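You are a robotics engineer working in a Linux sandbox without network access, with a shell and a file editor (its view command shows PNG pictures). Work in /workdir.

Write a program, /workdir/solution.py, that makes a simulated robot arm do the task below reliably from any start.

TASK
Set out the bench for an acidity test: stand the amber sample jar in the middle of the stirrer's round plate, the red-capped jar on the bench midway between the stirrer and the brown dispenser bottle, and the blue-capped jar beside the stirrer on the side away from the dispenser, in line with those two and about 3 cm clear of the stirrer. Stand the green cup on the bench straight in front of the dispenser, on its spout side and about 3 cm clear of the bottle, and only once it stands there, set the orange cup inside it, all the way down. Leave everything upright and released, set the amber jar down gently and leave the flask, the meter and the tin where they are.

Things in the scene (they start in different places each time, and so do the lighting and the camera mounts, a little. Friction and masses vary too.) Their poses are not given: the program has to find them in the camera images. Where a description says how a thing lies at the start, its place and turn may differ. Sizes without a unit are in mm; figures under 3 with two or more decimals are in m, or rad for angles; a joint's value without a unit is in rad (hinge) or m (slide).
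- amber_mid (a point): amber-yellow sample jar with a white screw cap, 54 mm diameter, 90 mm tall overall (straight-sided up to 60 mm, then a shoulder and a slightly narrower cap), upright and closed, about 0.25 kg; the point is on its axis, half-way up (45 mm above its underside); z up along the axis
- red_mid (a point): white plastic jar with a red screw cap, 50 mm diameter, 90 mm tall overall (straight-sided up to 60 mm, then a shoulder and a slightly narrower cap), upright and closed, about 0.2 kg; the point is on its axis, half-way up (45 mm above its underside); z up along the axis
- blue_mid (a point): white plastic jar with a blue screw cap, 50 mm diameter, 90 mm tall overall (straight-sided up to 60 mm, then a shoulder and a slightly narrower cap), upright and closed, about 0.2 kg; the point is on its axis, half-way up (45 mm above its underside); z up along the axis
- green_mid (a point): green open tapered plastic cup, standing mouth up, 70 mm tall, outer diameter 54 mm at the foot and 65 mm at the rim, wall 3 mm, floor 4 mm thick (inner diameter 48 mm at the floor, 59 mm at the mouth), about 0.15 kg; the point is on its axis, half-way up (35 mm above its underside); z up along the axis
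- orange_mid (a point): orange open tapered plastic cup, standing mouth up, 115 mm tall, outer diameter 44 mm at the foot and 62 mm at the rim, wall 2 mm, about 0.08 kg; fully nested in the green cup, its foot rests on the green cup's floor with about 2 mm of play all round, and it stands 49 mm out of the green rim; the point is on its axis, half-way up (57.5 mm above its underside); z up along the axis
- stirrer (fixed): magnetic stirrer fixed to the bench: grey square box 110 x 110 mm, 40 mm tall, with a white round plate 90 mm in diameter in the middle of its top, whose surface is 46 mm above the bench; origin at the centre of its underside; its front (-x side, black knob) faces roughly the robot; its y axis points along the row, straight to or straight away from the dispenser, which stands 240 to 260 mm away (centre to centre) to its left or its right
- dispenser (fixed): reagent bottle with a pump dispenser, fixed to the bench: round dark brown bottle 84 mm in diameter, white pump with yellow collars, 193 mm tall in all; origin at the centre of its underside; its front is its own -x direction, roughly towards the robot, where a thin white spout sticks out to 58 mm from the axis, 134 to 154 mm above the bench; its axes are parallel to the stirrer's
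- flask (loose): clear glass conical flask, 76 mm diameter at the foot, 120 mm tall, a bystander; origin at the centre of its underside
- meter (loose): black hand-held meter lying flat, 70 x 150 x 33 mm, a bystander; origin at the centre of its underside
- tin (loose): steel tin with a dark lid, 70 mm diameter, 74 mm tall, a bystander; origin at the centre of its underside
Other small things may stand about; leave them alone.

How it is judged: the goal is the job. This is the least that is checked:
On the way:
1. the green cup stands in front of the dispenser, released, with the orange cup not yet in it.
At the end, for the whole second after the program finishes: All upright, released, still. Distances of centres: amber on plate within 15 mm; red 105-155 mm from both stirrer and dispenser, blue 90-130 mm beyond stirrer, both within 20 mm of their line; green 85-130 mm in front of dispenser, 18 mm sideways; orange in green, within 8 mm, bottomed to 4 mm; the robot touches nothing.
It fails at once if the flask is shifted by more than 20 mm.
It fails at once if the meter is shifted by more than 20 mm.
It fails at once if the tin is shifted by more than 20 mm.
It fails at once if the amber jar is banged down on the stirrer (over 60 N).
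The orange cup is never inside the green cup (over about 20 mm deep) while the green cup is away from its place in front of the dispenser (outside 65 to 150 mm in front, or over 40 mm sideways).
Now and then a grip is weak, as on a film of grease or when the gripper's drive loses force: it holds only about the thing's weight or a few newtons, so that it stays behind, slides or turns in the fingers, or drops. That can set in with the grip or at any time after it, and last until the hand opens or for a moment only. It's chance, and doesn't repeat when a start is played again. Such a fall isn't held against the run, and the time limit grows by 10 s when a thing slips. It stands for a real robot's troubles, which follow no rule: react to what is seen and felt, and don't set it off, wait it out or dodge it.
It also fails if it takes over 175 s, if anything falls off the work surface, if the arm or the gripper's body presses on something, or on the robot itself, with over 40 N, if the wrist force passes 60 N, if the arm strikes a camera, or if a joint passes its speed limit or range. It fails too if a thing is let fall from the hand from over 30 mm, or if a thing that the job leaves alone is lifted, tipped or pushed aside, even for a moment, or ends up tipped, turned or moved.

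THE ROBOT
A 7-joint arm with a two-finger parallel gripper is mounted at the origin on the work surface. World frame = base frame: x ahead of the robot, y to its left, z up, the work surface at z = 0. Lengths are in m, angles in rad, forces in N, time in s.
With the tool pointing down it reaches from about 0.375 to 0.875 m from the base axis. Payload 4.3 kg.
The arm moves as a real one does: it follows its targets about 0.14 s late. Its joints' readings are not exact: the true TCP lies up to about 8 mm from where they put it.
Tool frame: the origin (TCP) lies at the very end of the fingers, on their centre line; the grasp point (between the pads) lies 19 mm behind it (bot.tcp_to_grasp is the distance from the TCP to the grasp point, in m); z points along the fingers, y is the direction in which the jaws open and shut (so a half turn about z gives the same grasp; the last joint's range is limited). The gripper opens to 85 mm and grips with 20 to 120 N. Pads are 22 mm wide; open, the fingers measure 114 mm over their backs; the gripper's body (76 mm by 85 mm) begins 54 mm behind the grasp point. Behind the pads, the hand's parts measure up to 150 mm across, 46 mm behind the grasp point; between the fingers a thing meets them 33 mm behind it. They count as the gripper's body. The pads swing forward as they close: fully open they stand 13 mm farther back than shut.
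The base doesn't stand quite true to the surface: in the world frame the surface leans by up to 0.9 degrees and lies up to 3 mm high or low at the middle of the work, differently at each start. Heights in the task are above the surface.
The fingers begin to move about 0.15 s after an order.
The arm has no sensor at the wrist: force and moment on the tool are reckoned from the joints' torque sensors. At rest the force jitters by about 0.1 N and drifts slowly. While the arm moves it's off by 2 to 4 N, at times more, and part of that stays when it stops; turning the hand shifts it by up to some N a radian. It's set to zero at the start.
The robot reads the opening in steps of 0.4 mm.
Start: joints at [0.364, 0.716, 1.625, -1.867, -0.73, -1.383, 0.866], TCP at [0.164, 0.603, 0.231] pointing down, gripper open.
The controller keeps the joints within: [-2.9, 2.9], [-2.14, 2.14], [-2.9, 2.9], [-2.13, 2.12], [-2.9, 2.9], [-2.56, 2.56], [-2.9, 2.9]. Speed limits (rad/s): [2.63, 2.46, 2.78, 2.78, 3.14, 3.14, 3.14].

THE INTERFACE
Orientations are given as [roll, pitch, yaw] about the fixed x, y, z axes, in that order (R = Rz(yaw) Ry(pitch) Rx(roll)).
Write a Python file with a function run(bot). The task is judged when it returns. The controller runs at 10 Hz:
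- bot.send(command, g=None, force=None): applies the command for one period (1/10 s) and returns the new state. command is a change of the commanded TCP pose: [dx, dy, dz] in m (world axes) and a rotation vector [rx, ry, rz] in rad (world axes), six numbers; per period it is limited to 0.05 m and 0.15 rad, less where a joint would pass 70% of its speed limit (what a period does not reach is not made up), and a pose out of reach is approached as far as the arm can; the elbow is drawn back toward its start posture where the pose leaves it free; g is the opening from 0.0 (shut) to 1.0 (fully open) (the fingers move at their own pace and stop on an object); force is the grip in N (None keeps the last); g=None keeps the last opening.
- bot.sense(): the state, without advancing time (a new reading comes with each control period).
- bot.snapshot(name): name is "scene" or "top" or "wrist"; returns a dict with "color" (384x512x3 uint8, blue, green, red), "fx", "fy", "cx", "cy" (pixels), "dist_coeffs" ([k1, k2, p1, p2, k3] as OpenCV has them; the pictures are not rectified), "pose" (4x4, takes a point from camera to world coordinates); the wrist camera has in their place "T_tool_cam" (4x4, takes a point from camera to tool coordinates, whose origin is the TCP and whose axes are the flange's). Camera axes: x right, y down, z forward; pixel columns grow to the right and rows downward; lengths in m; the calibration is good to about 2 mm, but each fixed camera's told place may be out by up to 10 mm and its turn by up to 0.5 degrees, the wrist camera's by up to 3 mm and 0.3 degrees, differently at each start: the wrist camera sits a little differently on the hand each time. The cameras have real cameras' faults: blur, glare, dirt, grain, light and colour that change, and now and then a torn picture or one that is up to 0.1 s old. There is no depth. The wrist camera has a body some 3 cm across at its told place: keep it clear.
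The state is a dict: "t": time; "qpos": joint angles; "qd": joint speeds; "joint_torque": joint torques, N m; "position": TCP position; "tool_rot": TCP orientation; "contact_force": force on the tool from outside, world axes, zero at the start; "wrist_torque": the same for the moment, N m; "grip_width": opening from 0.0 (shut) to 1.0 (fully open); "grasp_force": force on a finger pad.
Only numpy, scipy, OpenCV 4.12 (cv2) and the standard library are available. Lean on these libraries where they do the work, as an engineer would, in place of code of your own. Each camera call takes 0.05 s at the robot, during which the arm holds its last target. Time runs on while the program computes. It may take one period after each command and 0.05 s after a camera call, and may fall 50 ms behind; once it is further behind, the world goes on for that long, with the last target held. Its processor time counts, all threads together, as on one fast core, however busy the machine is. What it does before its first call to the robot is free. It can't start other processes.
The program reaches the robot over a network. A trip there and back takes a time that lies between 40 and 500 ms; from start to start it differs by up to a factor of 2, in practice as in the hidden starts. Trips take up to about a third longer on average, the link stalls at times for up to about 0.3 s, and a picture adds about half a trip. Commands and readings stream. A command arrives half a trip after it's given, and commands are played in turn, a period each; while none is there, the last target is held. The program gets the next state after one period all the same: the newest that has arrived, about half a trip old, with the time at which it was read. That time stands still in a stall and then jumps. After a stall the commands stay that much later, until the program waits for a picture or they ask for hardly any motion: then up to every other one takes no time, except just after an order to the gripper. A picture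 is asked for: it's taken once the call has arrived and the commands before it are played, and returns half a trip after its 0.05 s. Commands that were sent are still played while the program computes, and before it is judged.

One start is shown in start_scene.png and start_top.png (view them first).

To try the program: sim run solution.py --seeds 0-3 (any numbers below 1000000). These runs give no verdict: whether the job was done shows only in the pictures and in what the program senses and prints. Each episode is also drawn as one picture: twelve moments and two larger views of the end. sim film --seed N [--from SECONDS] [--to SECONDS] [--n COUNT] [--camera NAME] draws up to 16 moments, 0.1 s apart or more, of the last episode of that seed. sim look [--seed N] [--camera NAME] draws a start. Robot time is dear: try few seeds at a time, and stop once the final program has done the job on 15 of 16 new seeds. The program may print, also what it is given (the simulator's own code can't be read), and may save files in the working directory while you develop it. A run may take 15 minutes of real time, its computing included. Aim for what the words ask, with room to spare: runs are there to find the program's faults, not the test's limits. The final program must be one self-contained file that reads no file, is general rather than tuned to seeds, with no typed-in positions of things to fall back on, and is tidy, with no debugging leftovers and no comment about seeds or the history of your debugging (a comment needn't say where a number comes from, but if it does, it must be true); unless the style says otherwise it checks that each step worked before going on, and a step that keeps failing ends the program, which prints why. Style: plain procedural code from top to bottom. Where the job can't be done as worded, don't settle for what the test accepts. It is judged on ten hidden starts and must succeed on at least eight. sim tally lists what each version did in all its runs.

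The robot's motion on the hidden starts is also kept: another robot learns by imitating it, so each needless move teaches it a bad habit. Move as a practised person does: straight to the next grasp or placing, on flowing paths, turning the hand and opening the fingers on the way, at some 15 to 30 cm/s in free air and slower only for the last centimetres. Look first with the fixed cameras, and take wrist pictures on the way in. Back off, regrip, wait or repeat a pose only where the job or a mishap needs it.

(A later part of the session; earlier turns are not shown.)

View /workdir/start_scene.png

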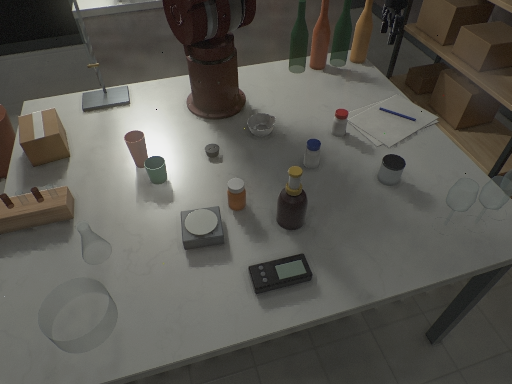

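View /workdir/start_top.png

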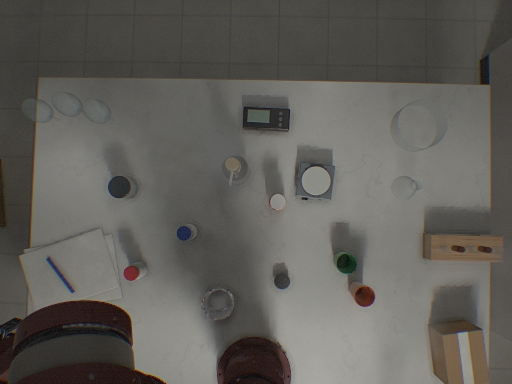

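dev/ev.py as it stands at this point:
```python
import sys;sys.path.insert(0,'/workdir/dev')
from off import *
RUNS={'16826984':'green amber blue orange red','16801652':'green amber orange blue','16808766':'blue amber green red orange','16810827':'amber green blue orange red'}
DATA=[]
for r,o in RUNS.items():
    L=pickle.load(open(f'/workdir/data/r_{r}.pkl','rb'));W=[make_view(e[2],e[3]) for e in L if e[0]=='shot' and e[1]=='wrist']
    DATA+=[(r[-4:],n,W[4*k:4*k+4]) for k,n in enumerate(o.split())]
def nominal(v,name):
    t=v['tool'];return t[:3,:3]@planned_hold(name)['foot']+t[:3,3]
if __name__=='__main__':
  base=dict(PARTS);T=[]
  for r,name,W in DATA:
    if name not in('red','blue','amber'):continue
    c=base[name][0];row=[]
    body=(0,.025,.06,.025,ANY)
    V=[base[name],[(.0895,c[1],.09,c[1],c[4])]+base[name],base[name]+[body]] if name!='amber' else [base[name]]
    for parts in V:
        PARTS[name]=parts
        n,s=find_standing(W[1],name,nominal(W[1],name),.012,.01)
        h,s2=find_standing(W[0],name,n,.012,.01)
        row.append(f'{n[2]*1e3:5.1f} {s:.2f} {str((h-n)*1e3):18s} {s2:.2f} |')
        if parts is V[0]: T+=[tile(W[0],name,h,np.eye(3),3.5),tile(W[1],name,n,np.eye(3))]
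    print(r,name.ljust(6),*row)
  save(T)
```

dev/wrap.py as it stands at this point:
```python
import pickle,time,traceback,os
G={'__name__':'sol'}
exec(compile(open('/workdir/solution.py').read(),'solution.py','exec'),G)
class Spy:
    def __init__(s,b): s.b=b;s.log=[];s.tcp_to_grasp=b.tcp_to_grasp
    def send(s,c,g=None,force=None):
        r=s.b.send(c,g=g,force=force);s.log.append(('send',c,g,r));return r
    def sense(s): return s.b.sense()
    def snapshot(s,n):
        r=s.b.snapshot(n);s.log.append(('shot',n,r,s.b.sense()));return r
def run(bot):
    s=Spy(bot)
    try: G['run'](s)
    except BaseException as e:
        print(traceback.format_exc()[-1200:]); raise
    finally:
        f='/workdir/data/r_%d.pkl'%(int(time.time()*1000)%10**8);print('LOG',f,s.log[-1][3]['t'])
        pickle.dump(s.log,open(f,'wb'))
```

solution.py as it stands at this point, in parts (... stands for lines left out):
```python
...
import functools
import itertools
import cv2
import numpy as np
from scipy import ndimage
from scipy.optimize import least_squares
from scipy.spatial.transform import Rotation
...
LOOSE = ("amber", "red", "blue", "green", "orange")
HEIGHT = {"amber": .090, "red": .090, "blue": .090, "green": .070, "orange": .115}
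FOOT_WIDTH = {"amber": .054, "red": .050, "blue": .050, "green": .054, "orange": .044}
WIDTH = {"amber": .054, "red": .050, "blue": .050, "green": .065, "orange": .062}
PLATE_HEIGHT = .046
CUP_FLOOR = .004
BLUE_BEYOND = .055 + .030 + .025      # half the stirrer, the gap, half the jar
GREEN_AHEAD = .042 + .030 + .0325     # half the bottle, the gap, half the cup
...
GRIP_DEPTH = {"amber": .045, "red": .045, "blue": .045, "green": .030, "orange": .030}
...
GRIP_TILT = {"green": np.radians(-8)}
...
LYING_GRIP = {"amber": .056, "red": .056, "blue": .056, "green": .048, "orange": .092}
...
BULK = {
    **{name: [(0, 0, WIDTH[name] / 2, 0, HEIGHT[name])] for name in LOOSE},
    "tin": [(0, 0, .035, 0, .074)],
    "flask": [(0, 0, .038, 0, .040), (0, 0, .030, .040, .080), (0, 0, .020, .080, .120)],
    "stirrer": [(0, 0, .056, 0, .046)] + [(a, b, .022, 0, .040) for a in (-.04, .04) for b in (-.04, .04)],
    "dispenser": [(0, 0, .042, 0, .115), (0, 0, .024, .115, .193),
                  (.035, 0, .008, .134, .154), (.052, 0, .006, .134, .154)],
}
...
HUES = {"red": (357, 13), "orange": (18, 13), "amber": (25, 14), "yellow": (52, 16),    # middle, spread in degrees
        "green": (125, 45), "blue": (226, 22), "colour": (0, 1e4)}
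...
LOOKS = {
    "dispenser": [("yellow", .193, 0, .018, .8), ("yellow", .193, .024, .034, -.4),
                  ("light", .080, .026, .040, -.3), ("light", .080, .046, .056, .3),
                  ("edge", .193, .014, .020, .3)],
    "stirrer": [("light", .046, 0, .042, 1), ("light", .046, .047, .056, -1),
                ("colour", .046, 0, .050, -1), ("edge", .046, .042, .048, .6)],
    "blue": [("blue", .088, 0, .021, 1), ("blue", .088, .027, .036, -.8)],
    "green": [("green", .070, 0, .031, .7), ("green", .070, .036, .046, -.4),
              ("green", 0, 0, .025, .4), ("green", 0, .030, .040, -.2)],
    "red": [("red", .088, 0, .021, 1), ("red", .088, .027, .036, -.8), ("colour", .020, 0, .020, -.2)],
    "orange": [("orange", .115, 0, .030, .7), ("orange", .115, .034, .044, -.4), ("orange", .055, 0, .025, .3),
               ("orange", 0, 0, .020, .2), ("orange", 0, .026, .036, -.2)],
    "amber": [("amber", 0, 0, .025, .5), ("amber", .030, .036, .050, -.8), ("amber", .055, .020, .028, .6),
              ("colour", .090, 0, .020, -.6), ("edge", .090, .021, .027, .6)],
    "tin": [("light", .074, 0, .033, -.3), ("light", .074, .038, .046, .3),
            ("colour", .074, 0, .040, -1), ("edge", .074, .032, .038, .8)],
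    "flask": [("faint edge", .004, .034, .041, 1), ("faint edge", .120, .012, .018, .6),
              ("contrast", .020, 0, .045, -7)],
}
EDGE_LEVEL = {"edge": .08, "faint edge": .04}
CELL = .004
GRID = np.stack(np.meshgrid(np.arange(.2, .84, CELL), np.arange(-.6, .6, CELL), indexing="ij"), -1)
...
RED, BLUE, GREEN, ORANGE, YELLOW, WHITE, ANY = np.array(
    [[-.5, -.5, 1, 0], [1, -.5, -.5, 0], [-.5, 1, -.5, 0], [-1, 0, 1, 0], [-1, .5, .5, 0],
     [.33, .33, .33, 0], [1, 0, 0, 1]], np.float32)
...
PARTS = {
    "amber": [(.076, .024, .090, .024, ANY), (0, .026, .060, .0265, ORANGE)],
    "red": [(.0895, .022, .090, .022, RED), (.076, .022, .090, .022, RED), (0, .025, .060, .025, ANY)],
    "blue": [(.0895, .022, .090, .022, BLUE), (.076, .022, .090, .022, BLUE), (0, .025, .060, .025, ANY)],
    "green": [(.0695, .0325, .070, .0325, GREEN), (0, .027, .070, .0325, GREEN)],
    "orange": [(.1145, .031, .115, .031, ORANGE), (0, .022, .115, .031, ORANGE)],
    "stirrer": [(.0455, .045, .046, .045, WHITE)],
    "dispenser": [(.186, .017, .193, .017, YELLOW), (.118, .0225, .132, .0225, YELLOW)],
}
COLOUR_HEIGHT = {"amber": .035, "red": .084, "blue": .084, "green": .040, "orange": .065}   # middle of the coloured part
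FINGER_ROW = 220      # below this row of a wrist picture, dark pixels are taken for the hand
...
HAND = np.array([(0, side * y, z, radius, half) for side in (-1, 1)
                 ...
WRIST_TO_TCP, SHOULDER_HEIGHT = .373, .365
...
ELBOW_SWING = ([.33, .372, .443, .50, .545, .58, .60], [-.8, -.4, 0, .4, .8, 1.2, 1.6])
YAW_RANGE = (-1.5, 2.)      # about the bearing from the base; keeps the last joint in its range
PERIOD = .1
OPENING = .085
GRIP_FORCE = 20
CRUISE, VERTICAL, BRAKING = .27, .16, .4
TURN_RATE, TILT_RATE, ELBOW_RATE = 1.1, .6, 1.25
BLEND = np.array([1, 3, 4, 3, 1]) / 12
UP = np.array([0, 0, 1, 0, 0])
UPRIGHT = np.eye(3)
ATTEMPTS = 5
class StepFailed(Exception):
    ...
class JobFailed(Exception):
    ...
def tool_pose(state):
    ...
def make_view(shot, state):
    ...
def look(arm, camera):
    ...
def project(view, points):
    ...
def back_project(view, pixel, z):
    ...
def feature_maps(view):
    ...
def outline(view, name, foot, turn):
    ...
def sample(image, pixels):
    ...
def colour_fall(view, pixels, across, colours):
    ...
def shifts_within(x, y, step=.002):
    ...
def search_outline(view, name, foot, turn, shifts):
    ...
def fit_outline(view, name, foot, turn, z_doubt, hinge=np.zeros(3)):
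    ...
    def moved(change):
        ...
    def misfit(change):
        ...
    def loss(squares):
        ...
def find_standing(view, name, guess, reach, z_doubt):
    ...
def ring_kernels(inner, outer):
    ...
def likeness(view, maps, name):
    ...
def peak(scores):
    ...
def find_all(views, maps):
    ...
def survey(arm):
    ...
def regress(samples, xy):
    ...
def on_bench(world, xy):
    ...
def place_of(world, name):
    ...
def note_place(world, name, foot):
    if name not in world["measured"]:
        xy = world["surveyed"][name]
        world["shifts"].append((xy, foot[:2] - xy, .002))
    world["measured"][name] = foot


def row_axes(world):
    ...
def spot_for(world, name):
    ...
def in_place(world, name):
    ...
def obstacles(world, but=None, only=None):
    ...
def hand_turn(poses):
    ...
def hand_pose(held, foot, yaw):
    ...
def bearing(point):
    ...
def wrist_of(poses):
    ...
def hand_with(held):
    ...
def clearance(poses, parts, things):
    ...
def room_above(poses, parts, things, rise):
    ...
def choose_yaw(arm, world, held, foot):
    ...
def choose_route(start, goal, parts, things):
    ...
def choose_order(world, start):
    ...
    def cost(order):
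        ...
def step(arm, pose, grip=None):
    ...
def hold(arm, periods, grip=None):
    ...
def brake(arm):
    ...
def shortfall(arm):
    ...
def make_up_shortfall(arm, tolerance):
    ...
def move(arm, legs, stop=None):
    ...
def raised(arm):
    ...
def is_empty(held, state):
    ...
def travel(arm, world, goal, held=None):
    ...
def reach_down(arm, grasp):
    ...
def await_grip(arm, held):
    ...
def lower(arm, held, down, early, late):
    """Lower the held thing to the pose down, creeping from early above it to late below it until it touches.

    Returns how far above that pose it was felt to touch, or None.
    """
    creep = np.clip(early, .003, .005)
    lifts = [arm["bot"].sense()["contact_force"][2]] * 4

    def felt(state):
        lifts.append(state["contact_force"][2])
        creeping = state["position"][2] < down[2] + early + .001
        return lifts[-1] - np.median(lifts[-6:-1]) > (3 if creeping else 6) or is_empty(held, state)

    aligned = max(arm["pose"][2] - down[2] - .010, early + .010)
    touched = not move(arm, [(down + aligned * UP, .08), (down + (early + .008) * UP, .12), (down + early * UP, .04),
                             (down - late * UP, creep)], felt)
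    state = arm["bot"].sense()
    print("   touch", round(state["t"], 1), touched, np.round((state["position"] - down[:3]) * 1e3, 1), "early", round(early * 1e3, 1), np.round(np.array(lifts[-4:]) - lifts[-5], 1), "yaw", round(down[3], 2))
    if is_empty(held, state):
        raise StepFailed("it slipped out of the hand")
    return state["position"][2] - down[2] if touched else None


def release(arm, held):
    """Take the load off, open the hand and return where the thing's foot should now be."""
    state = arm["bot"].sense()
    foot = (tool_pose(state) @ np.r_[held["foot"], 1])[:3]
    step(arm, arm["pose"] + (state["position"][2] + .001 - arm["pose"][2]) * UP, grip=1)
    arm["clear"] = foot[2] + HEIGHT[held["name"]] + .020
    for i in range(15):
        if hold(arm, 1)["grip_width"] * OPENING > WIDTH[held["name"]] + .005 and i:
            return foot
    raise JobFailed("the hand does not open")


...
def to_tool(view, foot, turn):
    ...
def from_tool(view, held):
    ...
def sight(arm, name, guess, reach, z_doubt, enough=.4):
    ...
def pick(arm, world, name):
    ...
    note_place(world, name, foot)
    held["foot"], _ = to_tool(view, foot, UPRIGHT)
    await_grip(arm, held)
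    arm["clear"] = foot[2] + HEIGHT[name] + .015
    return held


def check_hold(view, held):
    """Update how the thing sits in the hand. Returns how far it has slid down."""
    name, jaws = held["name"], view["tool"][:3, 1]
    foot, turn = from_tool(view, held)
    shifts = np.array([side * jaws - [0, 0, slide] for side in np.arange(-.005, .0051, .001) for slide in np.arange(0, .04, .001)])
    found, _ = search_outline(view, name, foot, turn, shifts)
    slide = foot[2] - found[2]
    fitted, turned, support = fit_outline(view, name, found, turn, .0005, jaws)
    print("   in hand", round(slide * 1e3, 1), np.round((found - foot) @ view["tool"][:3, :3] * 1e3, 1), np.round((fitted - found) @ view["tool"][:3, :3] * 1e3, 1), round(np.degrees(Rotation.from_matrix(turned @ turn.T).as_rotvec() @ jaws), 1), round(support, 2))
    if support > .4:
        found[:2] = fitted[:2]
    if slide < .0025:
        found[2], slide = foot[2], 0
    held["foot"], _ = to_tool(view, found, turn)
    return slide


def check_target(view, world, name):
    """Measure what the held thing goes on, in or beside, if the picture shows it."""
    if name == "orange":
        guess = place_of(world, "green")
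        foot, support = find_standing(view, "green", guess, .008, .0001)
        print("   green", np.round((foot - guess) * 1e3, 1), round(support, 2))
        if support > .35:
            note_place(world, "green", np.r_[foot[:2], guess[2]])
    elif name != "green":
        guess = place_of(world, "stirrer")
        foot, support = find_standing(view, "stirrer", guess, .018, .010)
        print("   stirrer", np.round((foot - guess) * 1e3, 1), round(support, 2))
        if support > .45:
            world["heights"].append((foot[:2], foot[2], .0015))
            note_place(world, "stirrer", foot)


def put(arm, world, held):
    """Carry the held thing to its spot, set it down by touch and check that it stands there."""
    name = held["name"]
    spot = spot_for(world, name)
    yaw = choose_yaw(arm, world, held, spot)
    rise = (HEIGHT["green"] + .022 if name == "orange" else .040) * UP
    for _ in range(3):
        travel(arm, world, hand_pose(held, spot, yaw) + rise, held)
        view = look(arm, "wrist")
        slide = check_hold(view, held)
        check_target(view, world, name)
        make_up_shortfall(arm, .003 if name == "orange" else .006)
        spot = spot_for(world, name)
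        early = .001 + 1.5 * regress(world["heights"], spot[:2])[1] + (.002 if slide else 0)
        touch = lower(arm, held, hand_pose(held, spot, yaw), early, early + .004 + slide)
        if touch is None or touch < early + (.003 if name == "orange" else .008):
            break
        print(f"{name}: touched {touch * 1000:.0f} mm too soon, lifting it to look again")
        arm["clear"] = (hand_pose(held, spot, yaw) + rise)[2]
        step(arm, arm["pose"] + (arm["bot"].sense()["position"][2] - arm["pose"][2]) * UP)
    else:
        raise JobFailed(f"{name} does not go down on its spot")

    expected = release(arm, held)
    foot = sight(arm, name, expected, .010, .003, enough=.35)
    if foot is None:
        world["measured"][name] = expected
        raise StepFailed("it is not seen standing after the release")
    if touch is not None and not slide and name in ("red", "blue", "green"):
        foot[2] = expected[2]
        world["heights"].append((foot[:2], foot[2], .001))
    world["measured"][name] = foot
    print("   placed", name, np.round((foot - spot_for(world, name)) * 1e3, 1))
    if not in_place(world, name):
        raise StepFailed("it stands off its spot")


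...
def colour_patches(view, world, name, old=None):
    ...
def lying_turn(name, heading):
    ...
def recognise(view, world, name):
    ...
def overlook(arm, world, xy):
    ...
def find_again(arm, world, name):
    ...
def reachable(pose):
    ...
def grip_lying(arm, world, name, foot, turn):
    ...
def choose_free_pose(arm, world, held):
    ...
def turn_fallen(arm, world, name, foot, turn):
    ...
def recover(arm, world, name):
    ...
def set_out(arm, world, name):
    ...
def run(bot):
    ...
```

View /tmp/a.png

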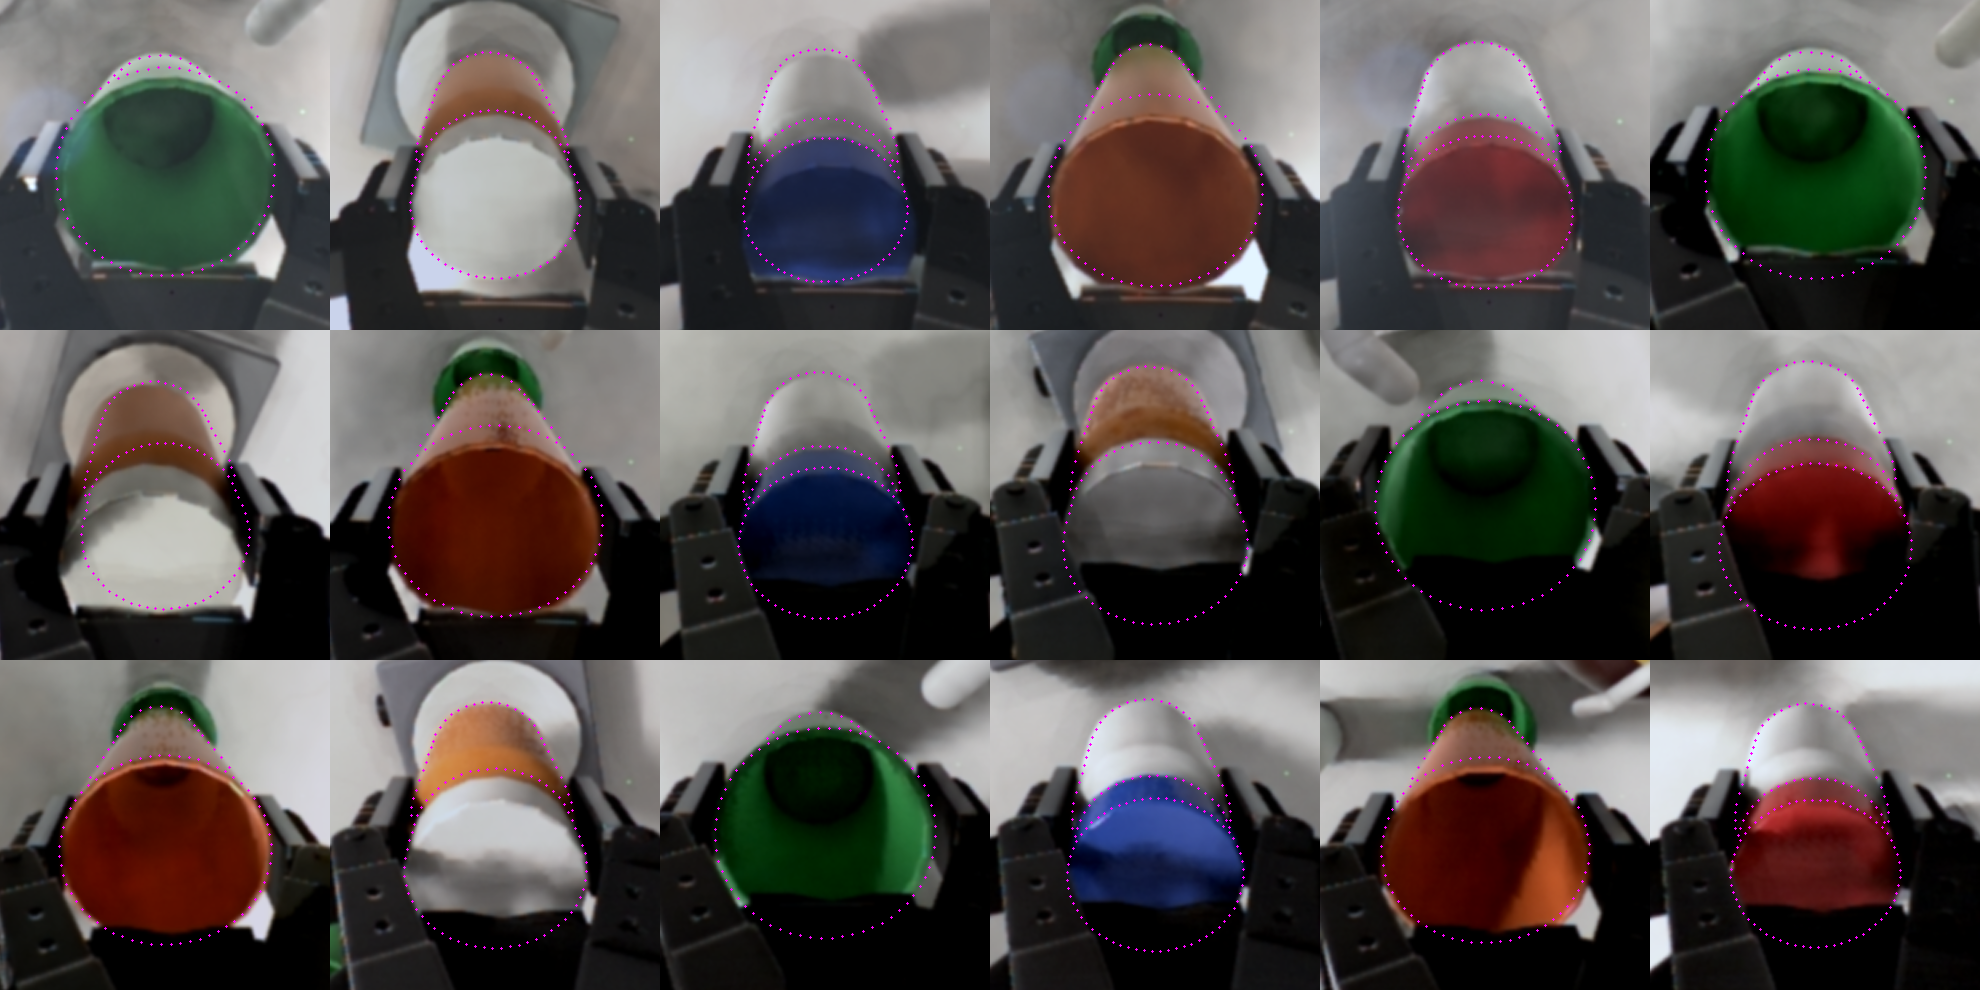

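```bash
cd /workdir; cat > dev/ev3.py <<'E'
import sys;sys.path.insert(0,'/workdir/dev')
from ev import *
def prof(view,pts,normals,feet,turn,wl):
    px=project(view,feet[:,None]+pts@turn.T)[:,:,None]+np.arange(-6,7,2)[:,None]*normals[:,None]
    c=sample(view['image'],px.reshape(len(feet),-1,2)).reshape(len(feet),len(pts),-1,3)
    c=np.log(c+.15);m=c.mean(3,keepdims=True);d=np.diff(c-m+wl*m,axis=2).reshape(len(feet),-1)
    return d/np.linalg.norm(d,axis=1,keepdims=True)
for r,name,W in DATA:
    if len(W)<4:continue
    tilt=GRIP_TILT.get(name,0);turn=hand_turn([0,0,0,0,tilt]).inv().as_matrix()
    h={"name":name,"tilt":tilt,"turn":turn,"foot":[0,0,-GRIP_DEPTH[name]]-HEIGHT[name]*turn[:,2]}
    n,s=find_standing(W[1],name,from_tool(W[1],h)[0],.012,.01);h['foot'],_=to_tool(W[1],n,UPRIGHT)
    f0,t0=from_tool(W[1],h);p,nn,_=outline(W[1],name,f0,t0);k=(nn[:,1]<-.5)&(p[:,2]>.05);p,nn=p[k],nn[k]
    f,t=from_tool(W[2],h);jaws=W[2]['tool'][:3,1]
    g=np.array([(a,b) for a in np.arange(-.005,.0051,.001) for b in np.arange(-.002,.04,.0005)])
    out=''
    for wl in(0,.15,.4):
        sc=prof(W[2],p,nn,f+g[:,:1]*jaws-g[:,1:]*[0,0,1],t,wl)@prof(W[1],p,nn,f0[None],t0,wl)[0]
        b=sc.argmax();out+=f' {str(g[b]*1e3):12s} {sc[b]:.2f} {sc[abs(g[:,1]-g[b,1])>.004].max():.2f} |'
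    print(r,name.ljust(7),len(p),out)
E
python3 dev/ev3.py
```

```text
6984 green   22  [ 0.  -1.5]  0.94 0.86 | [ 0.  -1.5]  0.90 0.79 | [ 0. -1.]    0.86 0.67 |
6984 amber   20  [ 0.  17.5]  0.96 0.74 | [ 0.  17.5]  0.96 0.72 | [ 0.  17.5]  0.93 0.65 |
6984 blue    42  [1. 0.]      0.91 0.56 | [0. 0.]      0.86 0.52 | [0.  0.5]    0.74 0.48 |
6984 orange  28  [1.  2.5]    0.94 0.89 | [1. 2.]      0.86 0.70 | [1.  1.5]    0.68 0.47 |
6984 red     43  [1.  0.5]    0.89 0.59 | [1.  0.5]    0.78 0.53 | [0. 1.]      0.50 0.48 |
1652 green   22  [1. 2.]      0.95 0.77 | [1. 2.]      0.87 0.69 | [1.  2.5]    0.73 0.55 |
1652 amber   20  [0.  0.5]    0.97 0.64 | [0.  0.5]    0.96 0.61 | [0.  0.5]    0.92 0.53 |
1652 orange  26  [-1.   3.5]  0.89 0.78 | [-1.   3.5]  0.82 0.75 | [-2.   6.5]  0.67 0.61 |
8766 blue    43  [ 1. -2.]    0.83 0.73 | [ 1. -2.]    0.77 0.62 | [ 1. -2.]    0.62 0.50 |
8766 amber   20  [-1.   2.5]  0.92 0.57 | [-1.   2.5]  0.91 0.55 | [-1.   2.5]  0.88 0.48 |
8766 green   22  [1. 3.]      0.79 0.70 | [1.  2.5]    0.67 0.59 | [ 1. 17.]    0.56 0.51 |
8766 red     42  [ 3. -1.]    0.92 0.71 | [ 3. -1.]    0.86 0.65 | [ 3. -1.]    0.68 0.50 |
8766 orange  28  [-1.  5.]    0.76 0.71 | [-3. -1.]    0.69 0.69 | [-3.  -1.5]  0.69 0.61 |
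0827 amber   20  [0. 2.]      0.93 0.56 | [0. 2.]      0.91 0.55 | [-1.  2.]    0.86 0.50 |
0827 green   22  [1.  1.5]    0.88 0.80 | [0. 1.]      0.78 0.73 | [0. 2.]      0.65 0.62 |
0827 blue    44  [ 0. 14.]    0.72 0.61 | [ 0. 14.]    0.62 0.49 | [ 0. 14.]    0.34 0.28 |
0827 orange  28  [2. 2.]      0.83 0.78 | [2.  1.5]    0.77 0.74 | [2. 0.]      0.67 0.57 |
0827 red     43  [ 1. 16.]    0.70 0.68 | [ 1. 16.]    0.62 0.59 | [ 1.  16.5]  0.42 0.37 |
```

```bash
cd /workdir; cat > dev/ev3.py <<'E'
import sys;sys.path.insert(0,'/workdir/dev')
from ev import *
for r,name,W in DATA:
    if len(W)<4:continue
    tilt=GRIP_TILT.get(name,0);turn=hand_turn([0,0,0,0,tilt]).inv().as_matrix()
    h={"name":name,"tilt":tilt,"turn":turn,"foot":[0,0,-GRIP_DEPTH[name]]-HEIGHT[name]*turn[:,2]}
    n,s=find_standing(W[1],name,from_tool(W[1],h)[0],.012,.01);h['foot'],_=to_tool(W[1],n,UPRIGHT)
    v=W[2];f,t=from_tool(v,h);jaws=v['tool'][:3,1]
    g=np.array([(a,b) for a in np.arange(-.005,.0051,.001) for b in np.arange(-.002,.04,.0005)])
    p,nn,c=outline(v,name,f,t);px=project(v,(f+g[:,:1]*jaws-g[:,1:]*[0,0,1])[:,None]+p@t.T)
    out=''
    for ny,dil,w in((2,5,2.5),(-.3,0,2.5),(-.3,0,1.5),(-.6,0,1.5)):
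        shown=sample(cv2.dilate(v['hidden'],np.ones((dil,dil))) if dil else v['hidden'],px+2.5*nn)==0
        sc=(shown*np.tanh(colour_fall(v,px,w*nn,c)/.25))[:,nn[:,1]<ny].mean(1)
        b=sc.argmax();out+=f' {str(g[b]*1e3):12s} {sc[b]:.2f} {sc[abs(g[:,1]-g[b,1])>.004].max():.2f} |'
    print(r,name.ljust(7),out)
E
python3 dev/ev3.py
```

```text
6984 green    [1.  5.5]    0.17 0.16 | [ 1. -2.]    0.24 0.21 | [ 1. -2.]    0.14 0.13 | [-1. -2.]    0.13 0.11 |
6984 amber    [ 0. 13.]    0.44 0.37 | [ 0.  11.5]  0.59 0.52 | [ 0. 10.]    0.46 0.32 | [ 0. 10.]    0.61 0.36 |
6984 blue     [ 0. -2.]    0.17 0.16 | [0.  8.5]    0.25 0.25 | [ 0. -2.]    0.19 0.18 | [ 0. -2.]    0.18 0.14 |
6984 orange   [1. 0.]      0.29 0.21 | [1. 0.]      0.35 0.35 | [1. 0.]      0.23 0.23 | [0.  5.5]    0.22 0.22 |
6984 red      [ 2. -2.]    0.31 0.30 | [ 1. -2.]    0.47 0.42 | [ 2. -2.]    0.38 0.33 | [ 2. -2.]    0.30 0.21 |
1652 green    [ 1.  -1.5]  0.20 0.15 | [ 0.  -1.5]  0.36 0.29 | [ 0.  -1.5]  0.24 0.19 | [ 0.  -1.5]  0.29 0.21 |
1652 amber    [ 0.  26.5]  0.25 0.24 | [ 0.  -1.5]  0.41 0.35 | [ 0. -2.]    0.29 0.23 | [ 0. -2.]    0.42 0.26 |
1652 orange   [-1. -1.]    0.29 0.23 | [-2. -2.]    0.41 0.38 | [-2. -2.]    0.29 0.26 | [-2. -2.]    0.32 0.25 |
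8766 blue     [ 1. -2.]    0.16 0.15 | [ 1. -2.]    0.28 0.24 | [ 1. -2.]    0.21 0.18 | [ 1. -2.]    0.19 0.14 |
8766 amber    [-1.   3.5]  0.29 0.27 | [-3.   3.5]  0.54 0.41 | [-1.   2.5]  0.43 0.29 | [-1.  4.]    0.60 0.37 |
8766 green    [2.  0.5]    0.18 0.15 | [ 1.  -0.5]  0.34 0.32 | [ 1.  -0.5]  0.24 0.22 | [ 1.  -0.5]  0.29 0.24 |
8766 red      [ 3.  -1.5]  0.28 0.22 | [ 3.  -1.5]  0.46 0.35 | [ 3.  -1.5]  0.36 0.26 | [ 3.  -1.5]  0.36 0.20 |
8766 orange   [-2.  1.]    0.37 0.25 | [-1.  0.]    0.60 0.49 | [-1.  0.]    0.45 0.33 | [-2. -1.]    0.53 0.37 |
0827 amber    [ 1.  37.5]  0.35 0.35 | [0. 2.]      0.64 0.54 | [0. 2.]      0.52 0.39 | [-1.   2.5]  0.71 0.43 |
0827 green    [0. 1.]      0.18 0.15 | [0.  3.5]    0.33 0.31 | [0.  3.5]    0.22 0.21 | [0. 0.]      0.25 0.23 |
0827 blue     [-1.  -0.5]  0.26 0.21 | [0. 1.]      0.43 0.34 | [-1.  0.]    0.34 0.24 | [-1.  0.]    0.42 0.25 |
0827 orange   [1. 3.]      0.40 0.33 | [1. 3.]      0.65 0.58 | [1. 3.]      0.49 0.43 | [1. 2.]      0.55 0.44 |
0827 red      [1.  0.5]    0.28 0.21 | [1.  0.5]    0.47 0.35 | [1.  0.5]    0.39 0.26 | [1.  0.5]    0.45 0.25 |
```

```bash
cd /workdir; cat > dev/ed.py <<'E'
s=open('/workdir/solution.py').read()
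def rep(a,b):
    global s
    assert s.count(a)==1,(s.count(a),a)
    s=s.replace(a,b)
def between(a,b,new):
    global s
    i=s.index(a);j=s.index(b,i) if b else len(s)
    s=s[:i]+new+s[j:]
def done(): open('/workdir/solution.py','w').write(s)
E
cat > /tmp/e.py <<'E'
exec(open('/workdir/dev/ed.py').read())
between('def check_hold','def check_target','''def check_hold(view, held):
    """Update where the thing sits across the hand. Returns how far it seems to have slid down."""
    name, jaws = held["name"], view["tool"][:3, 1]
    foot, turn = from_tool(view, held)
    points, normals, colours = outline(view, name, foot, turn)
    near = normals[:, 1] < -.3       # the side towards the camera, which the hand never covers
    shifts = np.array([side * jaws - [0, 0, slide]
                       for side in np.arange(-.005, .0051, .001) for slide in np.arange(-.002, .04, .001)])
    pixels = project(view, foot + shifts[:, None] + points[near] @ turn.T)
    found = foot + shifts[np.tanh(colour_fall(view, pixels, 1.5 * normals[near], colours[near]) / .25).mean(1).argmax()]
    slide = foot[2] - found[2]
    if name == "orange":             # its foot hangs far below the pads, so a slight lean matters
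        fitted, _, support = fit_outline(view, name, found, turn, .0005, jaws)
        if support > .4:
            found = fitted
    print("   in hand", round(slide * 1e3, 1), np.round((found - foot) @ view["tool"][:3, :3] * 1e3, 1))
    held["foot"], _ = to_tool(view, np.r_[found[:2], foot[2]], turn)
    return max(0, slide)


''')
between('        early = .001 + 1.5','        if touch is None or','''        doubt = .001 + 1.5 * regress(world["heights"], spot[:2])[1]
        early = doubt + max(0, 1.4 * (slide - .001))
        touch = lower(arm, held, hand_pose(held, spot, yaw), early, doubt + .004)
''')
rep('creep = np.clip(early, .003, .005)','creep = np.clip(early, .003, .0045)')
between('    expected = release(arm, held)','    world["measured"][name] = foot\n    print','''    felt = release(arm, held, spot[2])
    foot = sight(arm, name, np.r_[felt[:2], spot[2]], .010, .003, enough=.35)
    if foot is None:
        world["measured"][name] = spot
        raise StepFailed("it is not seen standing after the release")
    if touch is not None and abs(felt[2] - foot[2]) < .002 and name in ("red", "blue", "green"):
        world["heights"].append((foot[:2], felt[2], .001))
''')
rep('def release(arm, held):','def release(arm, held, level):')
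rep('arm["clear"] = foot[2] + HEIGHT[held["name"]] + .020','arm["clear"] = max(foot[2], level) + HEIGHT[held["name"]] + .020')
rep('def release(arm, held, level):','def release(arm, held):')
rep('max(foot[2], level) +','foot[2] +')
rep('release(arm, held, spot[2])','release(arm, held)')
done()
E
python3 /tmp/e.py
python3 - <<'E'
s=open('/workdir/dev/wrap.py').read()
s=s.replace("print('LOG',f,s.log[-1][3]['t'])","print('LOG',f,s.log[-1][3]['t'])")
E
time sim run dev/wrap.py --seeds 4-7
```

```text
seed 4: ran (53.2 s, 0.74 s of it while the program computed)
  peaks (forces smoothed over 0.04 s; joint_speed as a share of its limit): {'wrist_N': 30.58, 'joint_speed': 0.55}
  printed:
       sight blue [461. 336.   0.] [6.1 5.6 1.8] 0.8
       near [ 0.1 -1.2 -0.8] 0.62 z 0.9 pred [0. 6.]
       grip 5.3 48.9 18.4 [-2.5  0.9 47.1] [-0.6 -0.5 -0.8 -0.7  0.7  0.6]
       in hand 3.0 [ 0. -2.  3.]
       stirrer [-20.    1.4  -0. ] 0.03
       touch 11.1 True [-0.5 -0.2 -1.7] early 8.8 [-0.2 -0.  -0.1 10.2] yaw 1.31
       sight blue [691. 145.   1.] [ 0.7  1.  -2.7] 0.62
       placed blue [ 0.2  0.8 -1.1]
       sight green [ 302. -299.   -1.] [  3.4 -16.2   4.2] 0.86
       near [-0.5  0.8 -1. ] 0.66 z 2.7 pred [-0.6  6.2]
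       grip 16.9 63.0 15.5 [-7.6 -2.1 42.3] [ 0.1  1.1 -1.3  2.6  0.6 -1. ]
       in hand -2.0 [ 0.3  1.  -2. ]
       touch 21.2 True [-0.5  0.8  0.7] early 3.2 [ 0.1  0.1  1.  13.3] yaw 0.26
       sight green [ 553. -213.    1.] [-1.5 -0.4  1.2] 0.64
       placed green [-2.   0.4  0.7]
       sight red [ 435. -307.    2.] [6.2 2.3 0.3] 0.75
       near [0.3 0.8 1.8] 0.61 z 4.3 pred [2.1 0.8]
       grip 25.3 48.9 18.0 [ 0.3 -0.3 44.7] [ 0.3 -0.5 -0.8 -1.5  1.4  0.8]
       in hand 2.0 [-0. -1.  2.]
       stirrer [2.  1.5 1.5] 0.66
       touch 30.1 True [-0.1  0.3  0.2] early 3.8 [-0.1  0.  -0.1  8. ] yaw 0.98
       sight red [675. -94.   1.] [ 0.9  0.2 -0.4] 0.62
       placed red [ 0.7  0.5 -0.5]
       sight amber [543. -15.   1.] [ 1.7  3.5 -0.2] 0.48
       sight amber [543. -15.   1.] [ 1.8  2.9 -0.2] 0.57
       near [-1.  -0.9 -0.8] 0.54 z 0.4 pred [1.4 0.8]
       grip 34.8 52.9 18.2 [-1.6 -1.4 48.1] [-0.4  0.  -0.7  0.1  0.   0.9]
       in hand -0.0 [-0.  1.  0.]
       stirrer [ 0.2  0.6 -0.9] 0.69
       touch 39.6 True [-0.6  0.4 -2.6] early 1.9 [0.1 0.2 0.  8.8] yaw 0.98
       sight amber [687.  34.  46.] [-0.3  0.6 -2.5] 0.6
       placed amber [-0.9  0.9 -2.5]
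       sight orange [396. 287.   1.] [-1.7  5.5  1. ] 0.85
       near [-0.4 -0.3  0.6] 0.74 z 2.4 pred [0.8 1.1]
       grip 45.0 61.6 16.4 [-1.9  0.3 86. ] [-0.9 -0.9 -1.6 -1.9  1.8 -0.1]
       in hand 4.0 [ 1.3 -0.9  2.5]
       green [-0.4  0.9 -0. ] 0.63
       touch 50.4 True [-1.5 -0.7  3. ] early 6.1 [-0.1 -0.1 -0.3 10.1] yaw 0.76
       sight orange [ 549. -214.    6.] [0.  0.5 0.3] 0.57
       placed orange [-1.7 -0.3  0.3]
    The bench is set out.
    LOG /workdir/data/r_17580863.pkl 51.8083
seed 5: ran (51.96 s, 0.83 s of it while the program computed)
  peaks (forces smoothed over 0.04 s; joint_speed as a share of its limit): {'wrist_N': 32.23, 'joint_speed': 0.59}
  printed:
       sight amber [390. 364.   0.] [3.9 5.7 2.1] 0.78
       near [-0.7 -0.8  0.7] 0.5 z 2.8 pred [0. 6.]
       grip 5.4 52.9 18.2 [-1.  -0.5 45.1] [-0.4  0.1 -0.8  0.1  0.9 -0. ]
       in hand 2.0 [ 0. -0.  2.]
       stirrer [ 6.3 -3.2 -4. ] 0.66
       touch 11.1 True [-0.4  0.3 -1.2] early 4.6 [0.3 0.3 0.2 3.9] yaw 1.31
       sight amber [565. -67.  45.] [ 0.2  1.2 -1.1] 0.68
       placed amber [-0.2  1.5 -1.1]
       sight green [ 424. -180.   -1.] [-1.5 -6.1 -2.8] 0.88
       near [-0.7  0.  -1.1] 0.69 z -5.1 pred [-1.2  2.5]
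       grip 15.6 64.5 15.9 [-10.2  -0.6  41.6] [ 0.1  0.1 -1.3  1.2  0.5  0.1]
       in hand -2.0 [ 0.3 -0.  -2. ]
       touch 20.6 True [-0.4  0.2  0.6] early 2.6 [ 0.  -0.2 -0.3  7.7] yaw 0.26
       sight green [474. 191.   1.] [-0.4 -1.8  0.1] 0.6
       placed green [-0.8 -1.5 -0.2]
       sight blue [420. 108.  -0.] [2.7 0.8 0.1] 0.75
       near [-0.5  0.1 -0. ] 0.62 z -0.2 pred [-0.2  0.8]
       grip 24.7 48.9 18.2 [-1.2  0.3 46.6] [-0.1 -0.4 -0.8 -1.9  1.3  0.4]
       in hand 2.0 [ 0. -0.  2.]
       stirrer [-0.2 -0.5  0.1] 0.62
       touch 29.6 True [-0.   0.1 -0.3] early 3.9 [ 0.1 -0.1  0.  14.3] yaw 1.44
       sight blue [ 558. -177.   -3.] [-1.5  0.9 -0.2] 0.56
       placed blue [-1.5  0.9 -0. ]
       sight orange [ 346. -265.   -6.] [-1.9 -5.8  1.3] 0.92
       near [-0.4  0.2 -0.2] 0.71 z -4.9 pred [-6.1  1.5]
       grip 34.2 60.5 16.9 [ 0.7 -1.7 86.7] [-0.8  0.9 -1.6  2.6  2.5  0.2]
       in hand 1.0 [1.5 1.4 0.1]
       green [ 1.  2. -0.] 0.58
       touch 39.6 True [-1.1  0.9  0.5] early 2.0 [ 0.   0.1 -0.  14.9] yaw 0.88
       sight orange [474. 193.   5.] [-1.5 -2.   0.2] 0.62
       placed orange [-2.8 -0.9  0.2]
       sight red [364. 257.   1.] [0.7 3.4 0.6] 0.8
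       near [-0.6 -0.5 -0.1] 0.61 z 1.9 pred [1.5 0.8]
       grip 43.7 48.5 19.5 [-1.3  1.6 46.6] [ 0.9 -1.2 -0.9 -3.8 -0.1 -0.5]
       in hand 0.0 [-0. -2.  0.]
       stirrer [10.4  3.1  0. ] 0.03
       touch 48.9 True [ 0.6 -0.4 -0.5] early 2.3 [-0.1  0.   0.7 10.3] yaw 0.85
       sight red [573.  59.  -0.] [0.5 0.1 0.6] 0.75
       placed red [ 1.2 -0.4  0.8]
    The bench is set out.
    LOG /workdir/data/r_17578886.pkl 50.5667
seed 6: ran (55.68 s, 0.81 s of it while the program computed)
  peaks (forces smoothed over 0.04 s; joint_speed as a share of its limit): {'wrist_N': 37.64, 'joint_speed': 0.67}
  printed:
       sight amber [528.  49.   0.] [9.7 6.  3.3] 0.75
       near [-1.2  0.6  2.4] 0.7 z 5.7 pred [0. 6.]
       grip 6.4 52.5 18.3 [-0.3 -2.2 44.3] [-0.7 -0.1 -0.9  0.   1.4  0.1]
       in hand -0.0 [-0.  2.  0.]
       stirrer [ 0.6 -0.2  0.3] 0.69
       touch 11.1 True [-0.8  0.4 -1.3] early 2.9 [-0.1 -0.2 -0.2  7.6] yaw 1.31
       sight amber [648. 200.  52.] [ 0.1 -0.1 -0.8] 0.67
       placed amber [-0.7  0.3 -0.8]
       sight green [ 372. -244.    6.] [-1.8 -8.3  1.2] 0.85
       near [-1.1  0.9 -0.9] 0.7 z 5.8 pred [5.5 3.3]
       grip 17.2 62.7 15.9 [-7.9 -1.2 41.9] [ 0.5  0.6 -1.2  1.8 -0.3 -0.7]
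       in hand -2.0 [ 0.3  2.  -2. ]
       touch 21.6 True [-0.3  0.8 -0.1] early 2.5 [ 0.   0.1  0.5 10. ] yaw 0.28
       sight green [541. -49.   6.] [-0.8  0.  -0.3] 0.72
       placed green [-1.   0.9 -0.2]
       sight red [ 504. -341.    6.] [ 1.6  0.1 -0.3] 0.79
       near [0.2 0.5 0.7] 0.67 z 6.1 pred [5.7 1.9]
       grip 26.6 48.5 18.9 [-1.4 -0.3 45.8] [-0.3 -0.4 -0.7 -0.9  1.9  1.7]
       in hand 3.0 [-0. -0.  3.]
       stirrer [-0.9 -0.3 -0. ] 0.53
       touch 32.6 True [-0.3  0.2 -1.1] early 5.1 [-0.1  0.2  1.6 13.7] yaw 1.11
       sight red [647.  74.   6.] [ 1.1  0.8 -0.6] 0.63
       placed red [ 0.7  1.  -0.1]
       sight blue [447. 216.   6.] [1.8 0.8 0.1] 0.76
       near [-0.8  1.1  1.1] 0.66 z 7.1 pred [5.8 1.6]
       grip 37.4 48.5 19.1 [ 0.2 -1.7 45.7] [-0.6 -0.2 -0.5  0.1 -0.3  0.1]
       in hand -1.0 [ 0.  2. -1.]
       stirrer [  1.7   8.6 -16.7] 0.17
       touch 42.3 True [-1.   0.3 -1.6] early 2.7 [-0.1  0.   0.1  8.7] yaw 1.44
       sight blue [648. 309.   6.] [-0.2  0.6  0. ] 0.62
       placed blue [-1.2  0.8  1. ]
       sight orange [416. 301.   7.] [-0.4  3.3  1.5] 0.78
       near [-0.7 -0.6 -0.2] 0.78 z 7.9 pred [6.6 1.1]
       grip 47.0 61.6 16.2 [-2.5 -0.5 86.8] [-0.7 -1.  -1.7 -1.9  1.6  0.3]
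       in hand 4.0 [0.9 0.6 0.8]
       green [-0.6  0.8 -0. ] 0.41
       touch 52.6 True [-1.6 -0.8  0.9] early 6.1 [-0.1 -0.1 -0.1  4.2] yaw 0.78
       sight orange [538. -49.   9.] [-0.2  2.   0.8] 0.74
       placed orange [-2.   1.3  0.8]
    The bench is set out.
    LOG /workdir/data/r_17581820.pkl 54.2833
seed 7: ran (54.64 s, 0.98 s of it while the program computed)
  peaks (forces smoothed over 0.04 s; joint_speed as a share of its limit): {'wrist_N': 33.25, 'joint_speed': 0.63}
  printed:
       sight amber [321. 329.   0.] [5.4 9.  4.1] 0.76
       near [-0.3 -0.2  0.4] 0.58 z 4.5 pred [0. 6.]
       grip 5.5 52.5 19.6 [-0.4  0.  45.8] [ 0.2  0.3 -0.7  0.1  0.   0.8]
       in hand 1.0 [-0. -2.  1.]
       stirrer [ 0.1 -6.9 -2.4] 0.67
       touch 11.7 True [ 0.3  1.  -1.3] early 3.2 [-0.  -0.  -0.   5.4] yaw 1.31
       sight amber [ 663. -201.   48.] [ 0.1  1.9 -1.5] 0.65
       placed amber [ 0.3  3.  -1.5]
       sight green [541. -87.   3.] [ 1.2 -1.2 -1.7] 0.94
       near [-0.4 -0.4 -0.6] 0.64 z 0.4 pred [2.7 1.4]
       grip 16.3 62.7 16.6 [-11.3  -1.2  41.1] [-1.   0.2 -1.3  0.6  1.8  0.3]
       in hand 5.0 [-0.7  0.   5. ]
       touch 21.0 True [-0.8  0.7  1.4] early 8.4 [ 0.   0.1  0.3 10.3] yaw 0.21
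       sight green [572.  47.   2.] [ 1.  -0.7  1.3] 0.64
       placed green [0.2 0.1 0.5]
       sight red [471. 368.   5.] [1.4 2.  0.7] 0.73
       near [0.2 1.8 1.4] 0.56 z 7.2 pred [5.2 1.6]
       grip 25.7 48.5 19.3 [ 0.9  0.5 45.2] [-0.1 -1.8 -0.7 -5.2  1.6  0.4]
       in hand -1.0 [-0. -2. -1.]
       stirrer [ 4.8 -0.5  0.2] 0.52
       shortfall [-3.   0.6 -7.4 -4.   6.8  2.5]
       owed [ 0.6  3.  -1.5  1.5 -2.6  3.1]
       touch 31.8 True [-0.2  2.  -0.2] early 2.3 [-0.3 -0.3 -0.1  3.2] yaw -1.24
       sight red [672. -79.   3.] [-0.6 -1.6 -0.9] 0.56
       placed red [-0.8  0.5 -0.8]
       sight blue [ 380. -327.   -2.] [ 2.  -1.7 -0.2] 0.74
       near [-0.2 -0.   0.6] 0.51 z -1.9 pred [-2.3  2.4]
       grip 36.8 48.9 18.3 [ 0.9  1.1 44.5] [ 0.2 -1.8  0.8 -2.  -1.5 -4.3]
       in hand 1.0 [-0. -2.  1.]
       stirrer [ -9.7 -10.1  -0. ] 0.02
       touch 40.8 True [ 0.   0.2 -0.4] early 2.5 [-0.2 -0.5 -0.4  5.8] yaw -1.57
       sight blue [ 660. -313.    1.] [-0.1 -2.   0.2] 0.63
       placed blue [-0.  -1.8  0.5]
       sight orange [ 302. -320.   -2.] [-3.1 -6.1 -0. ] 0.85
       near [-0.7  0.7 -0.7] 0.76 z -3.2 pred [-2.6  1.2]
       grip 46.0 60.5 16.6 [-2.2  2.8 86.1] [-1.4  1.6 -0.3  2.3  3.3  0.6]
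       in hand 1.0 [-0.6 -4.  -0.6]
       green [ 2.5 -1.9 -0. ] 0.59
       shortfall [ 1.  -5.   1.5 -2.5 -4.6 -4.7]
       owed [ 1.4 -0.9  2.   0.2 -5.7  2.3]
       touch 51.9 True [-0.1  0.9  0.6] early 2.0 [0.4 0.7 1.  5.2] yaw -0.92
       sight orange [576.  46.   7.] [-1.3 -1.6  0.9] 0.57
       placed orange [-1.3 -0.6  0.9]
    The bench is set out.
    LOG /workdir/data/r_17580413.pkl 53.275
seed 4 drawn, picture: /workdir/pics/film_30_4.png
seed 5 drawn, picture: /workdir/pics/film_30_5.png
seed 6 drawn, picture: /workdir/pics/film_30_6.png
seed 7 drawn, picture: /workdir/pics/film_30_7.png
4 run

real	1m11.644s
user	0m0.033s
sys	0m0.010s
```

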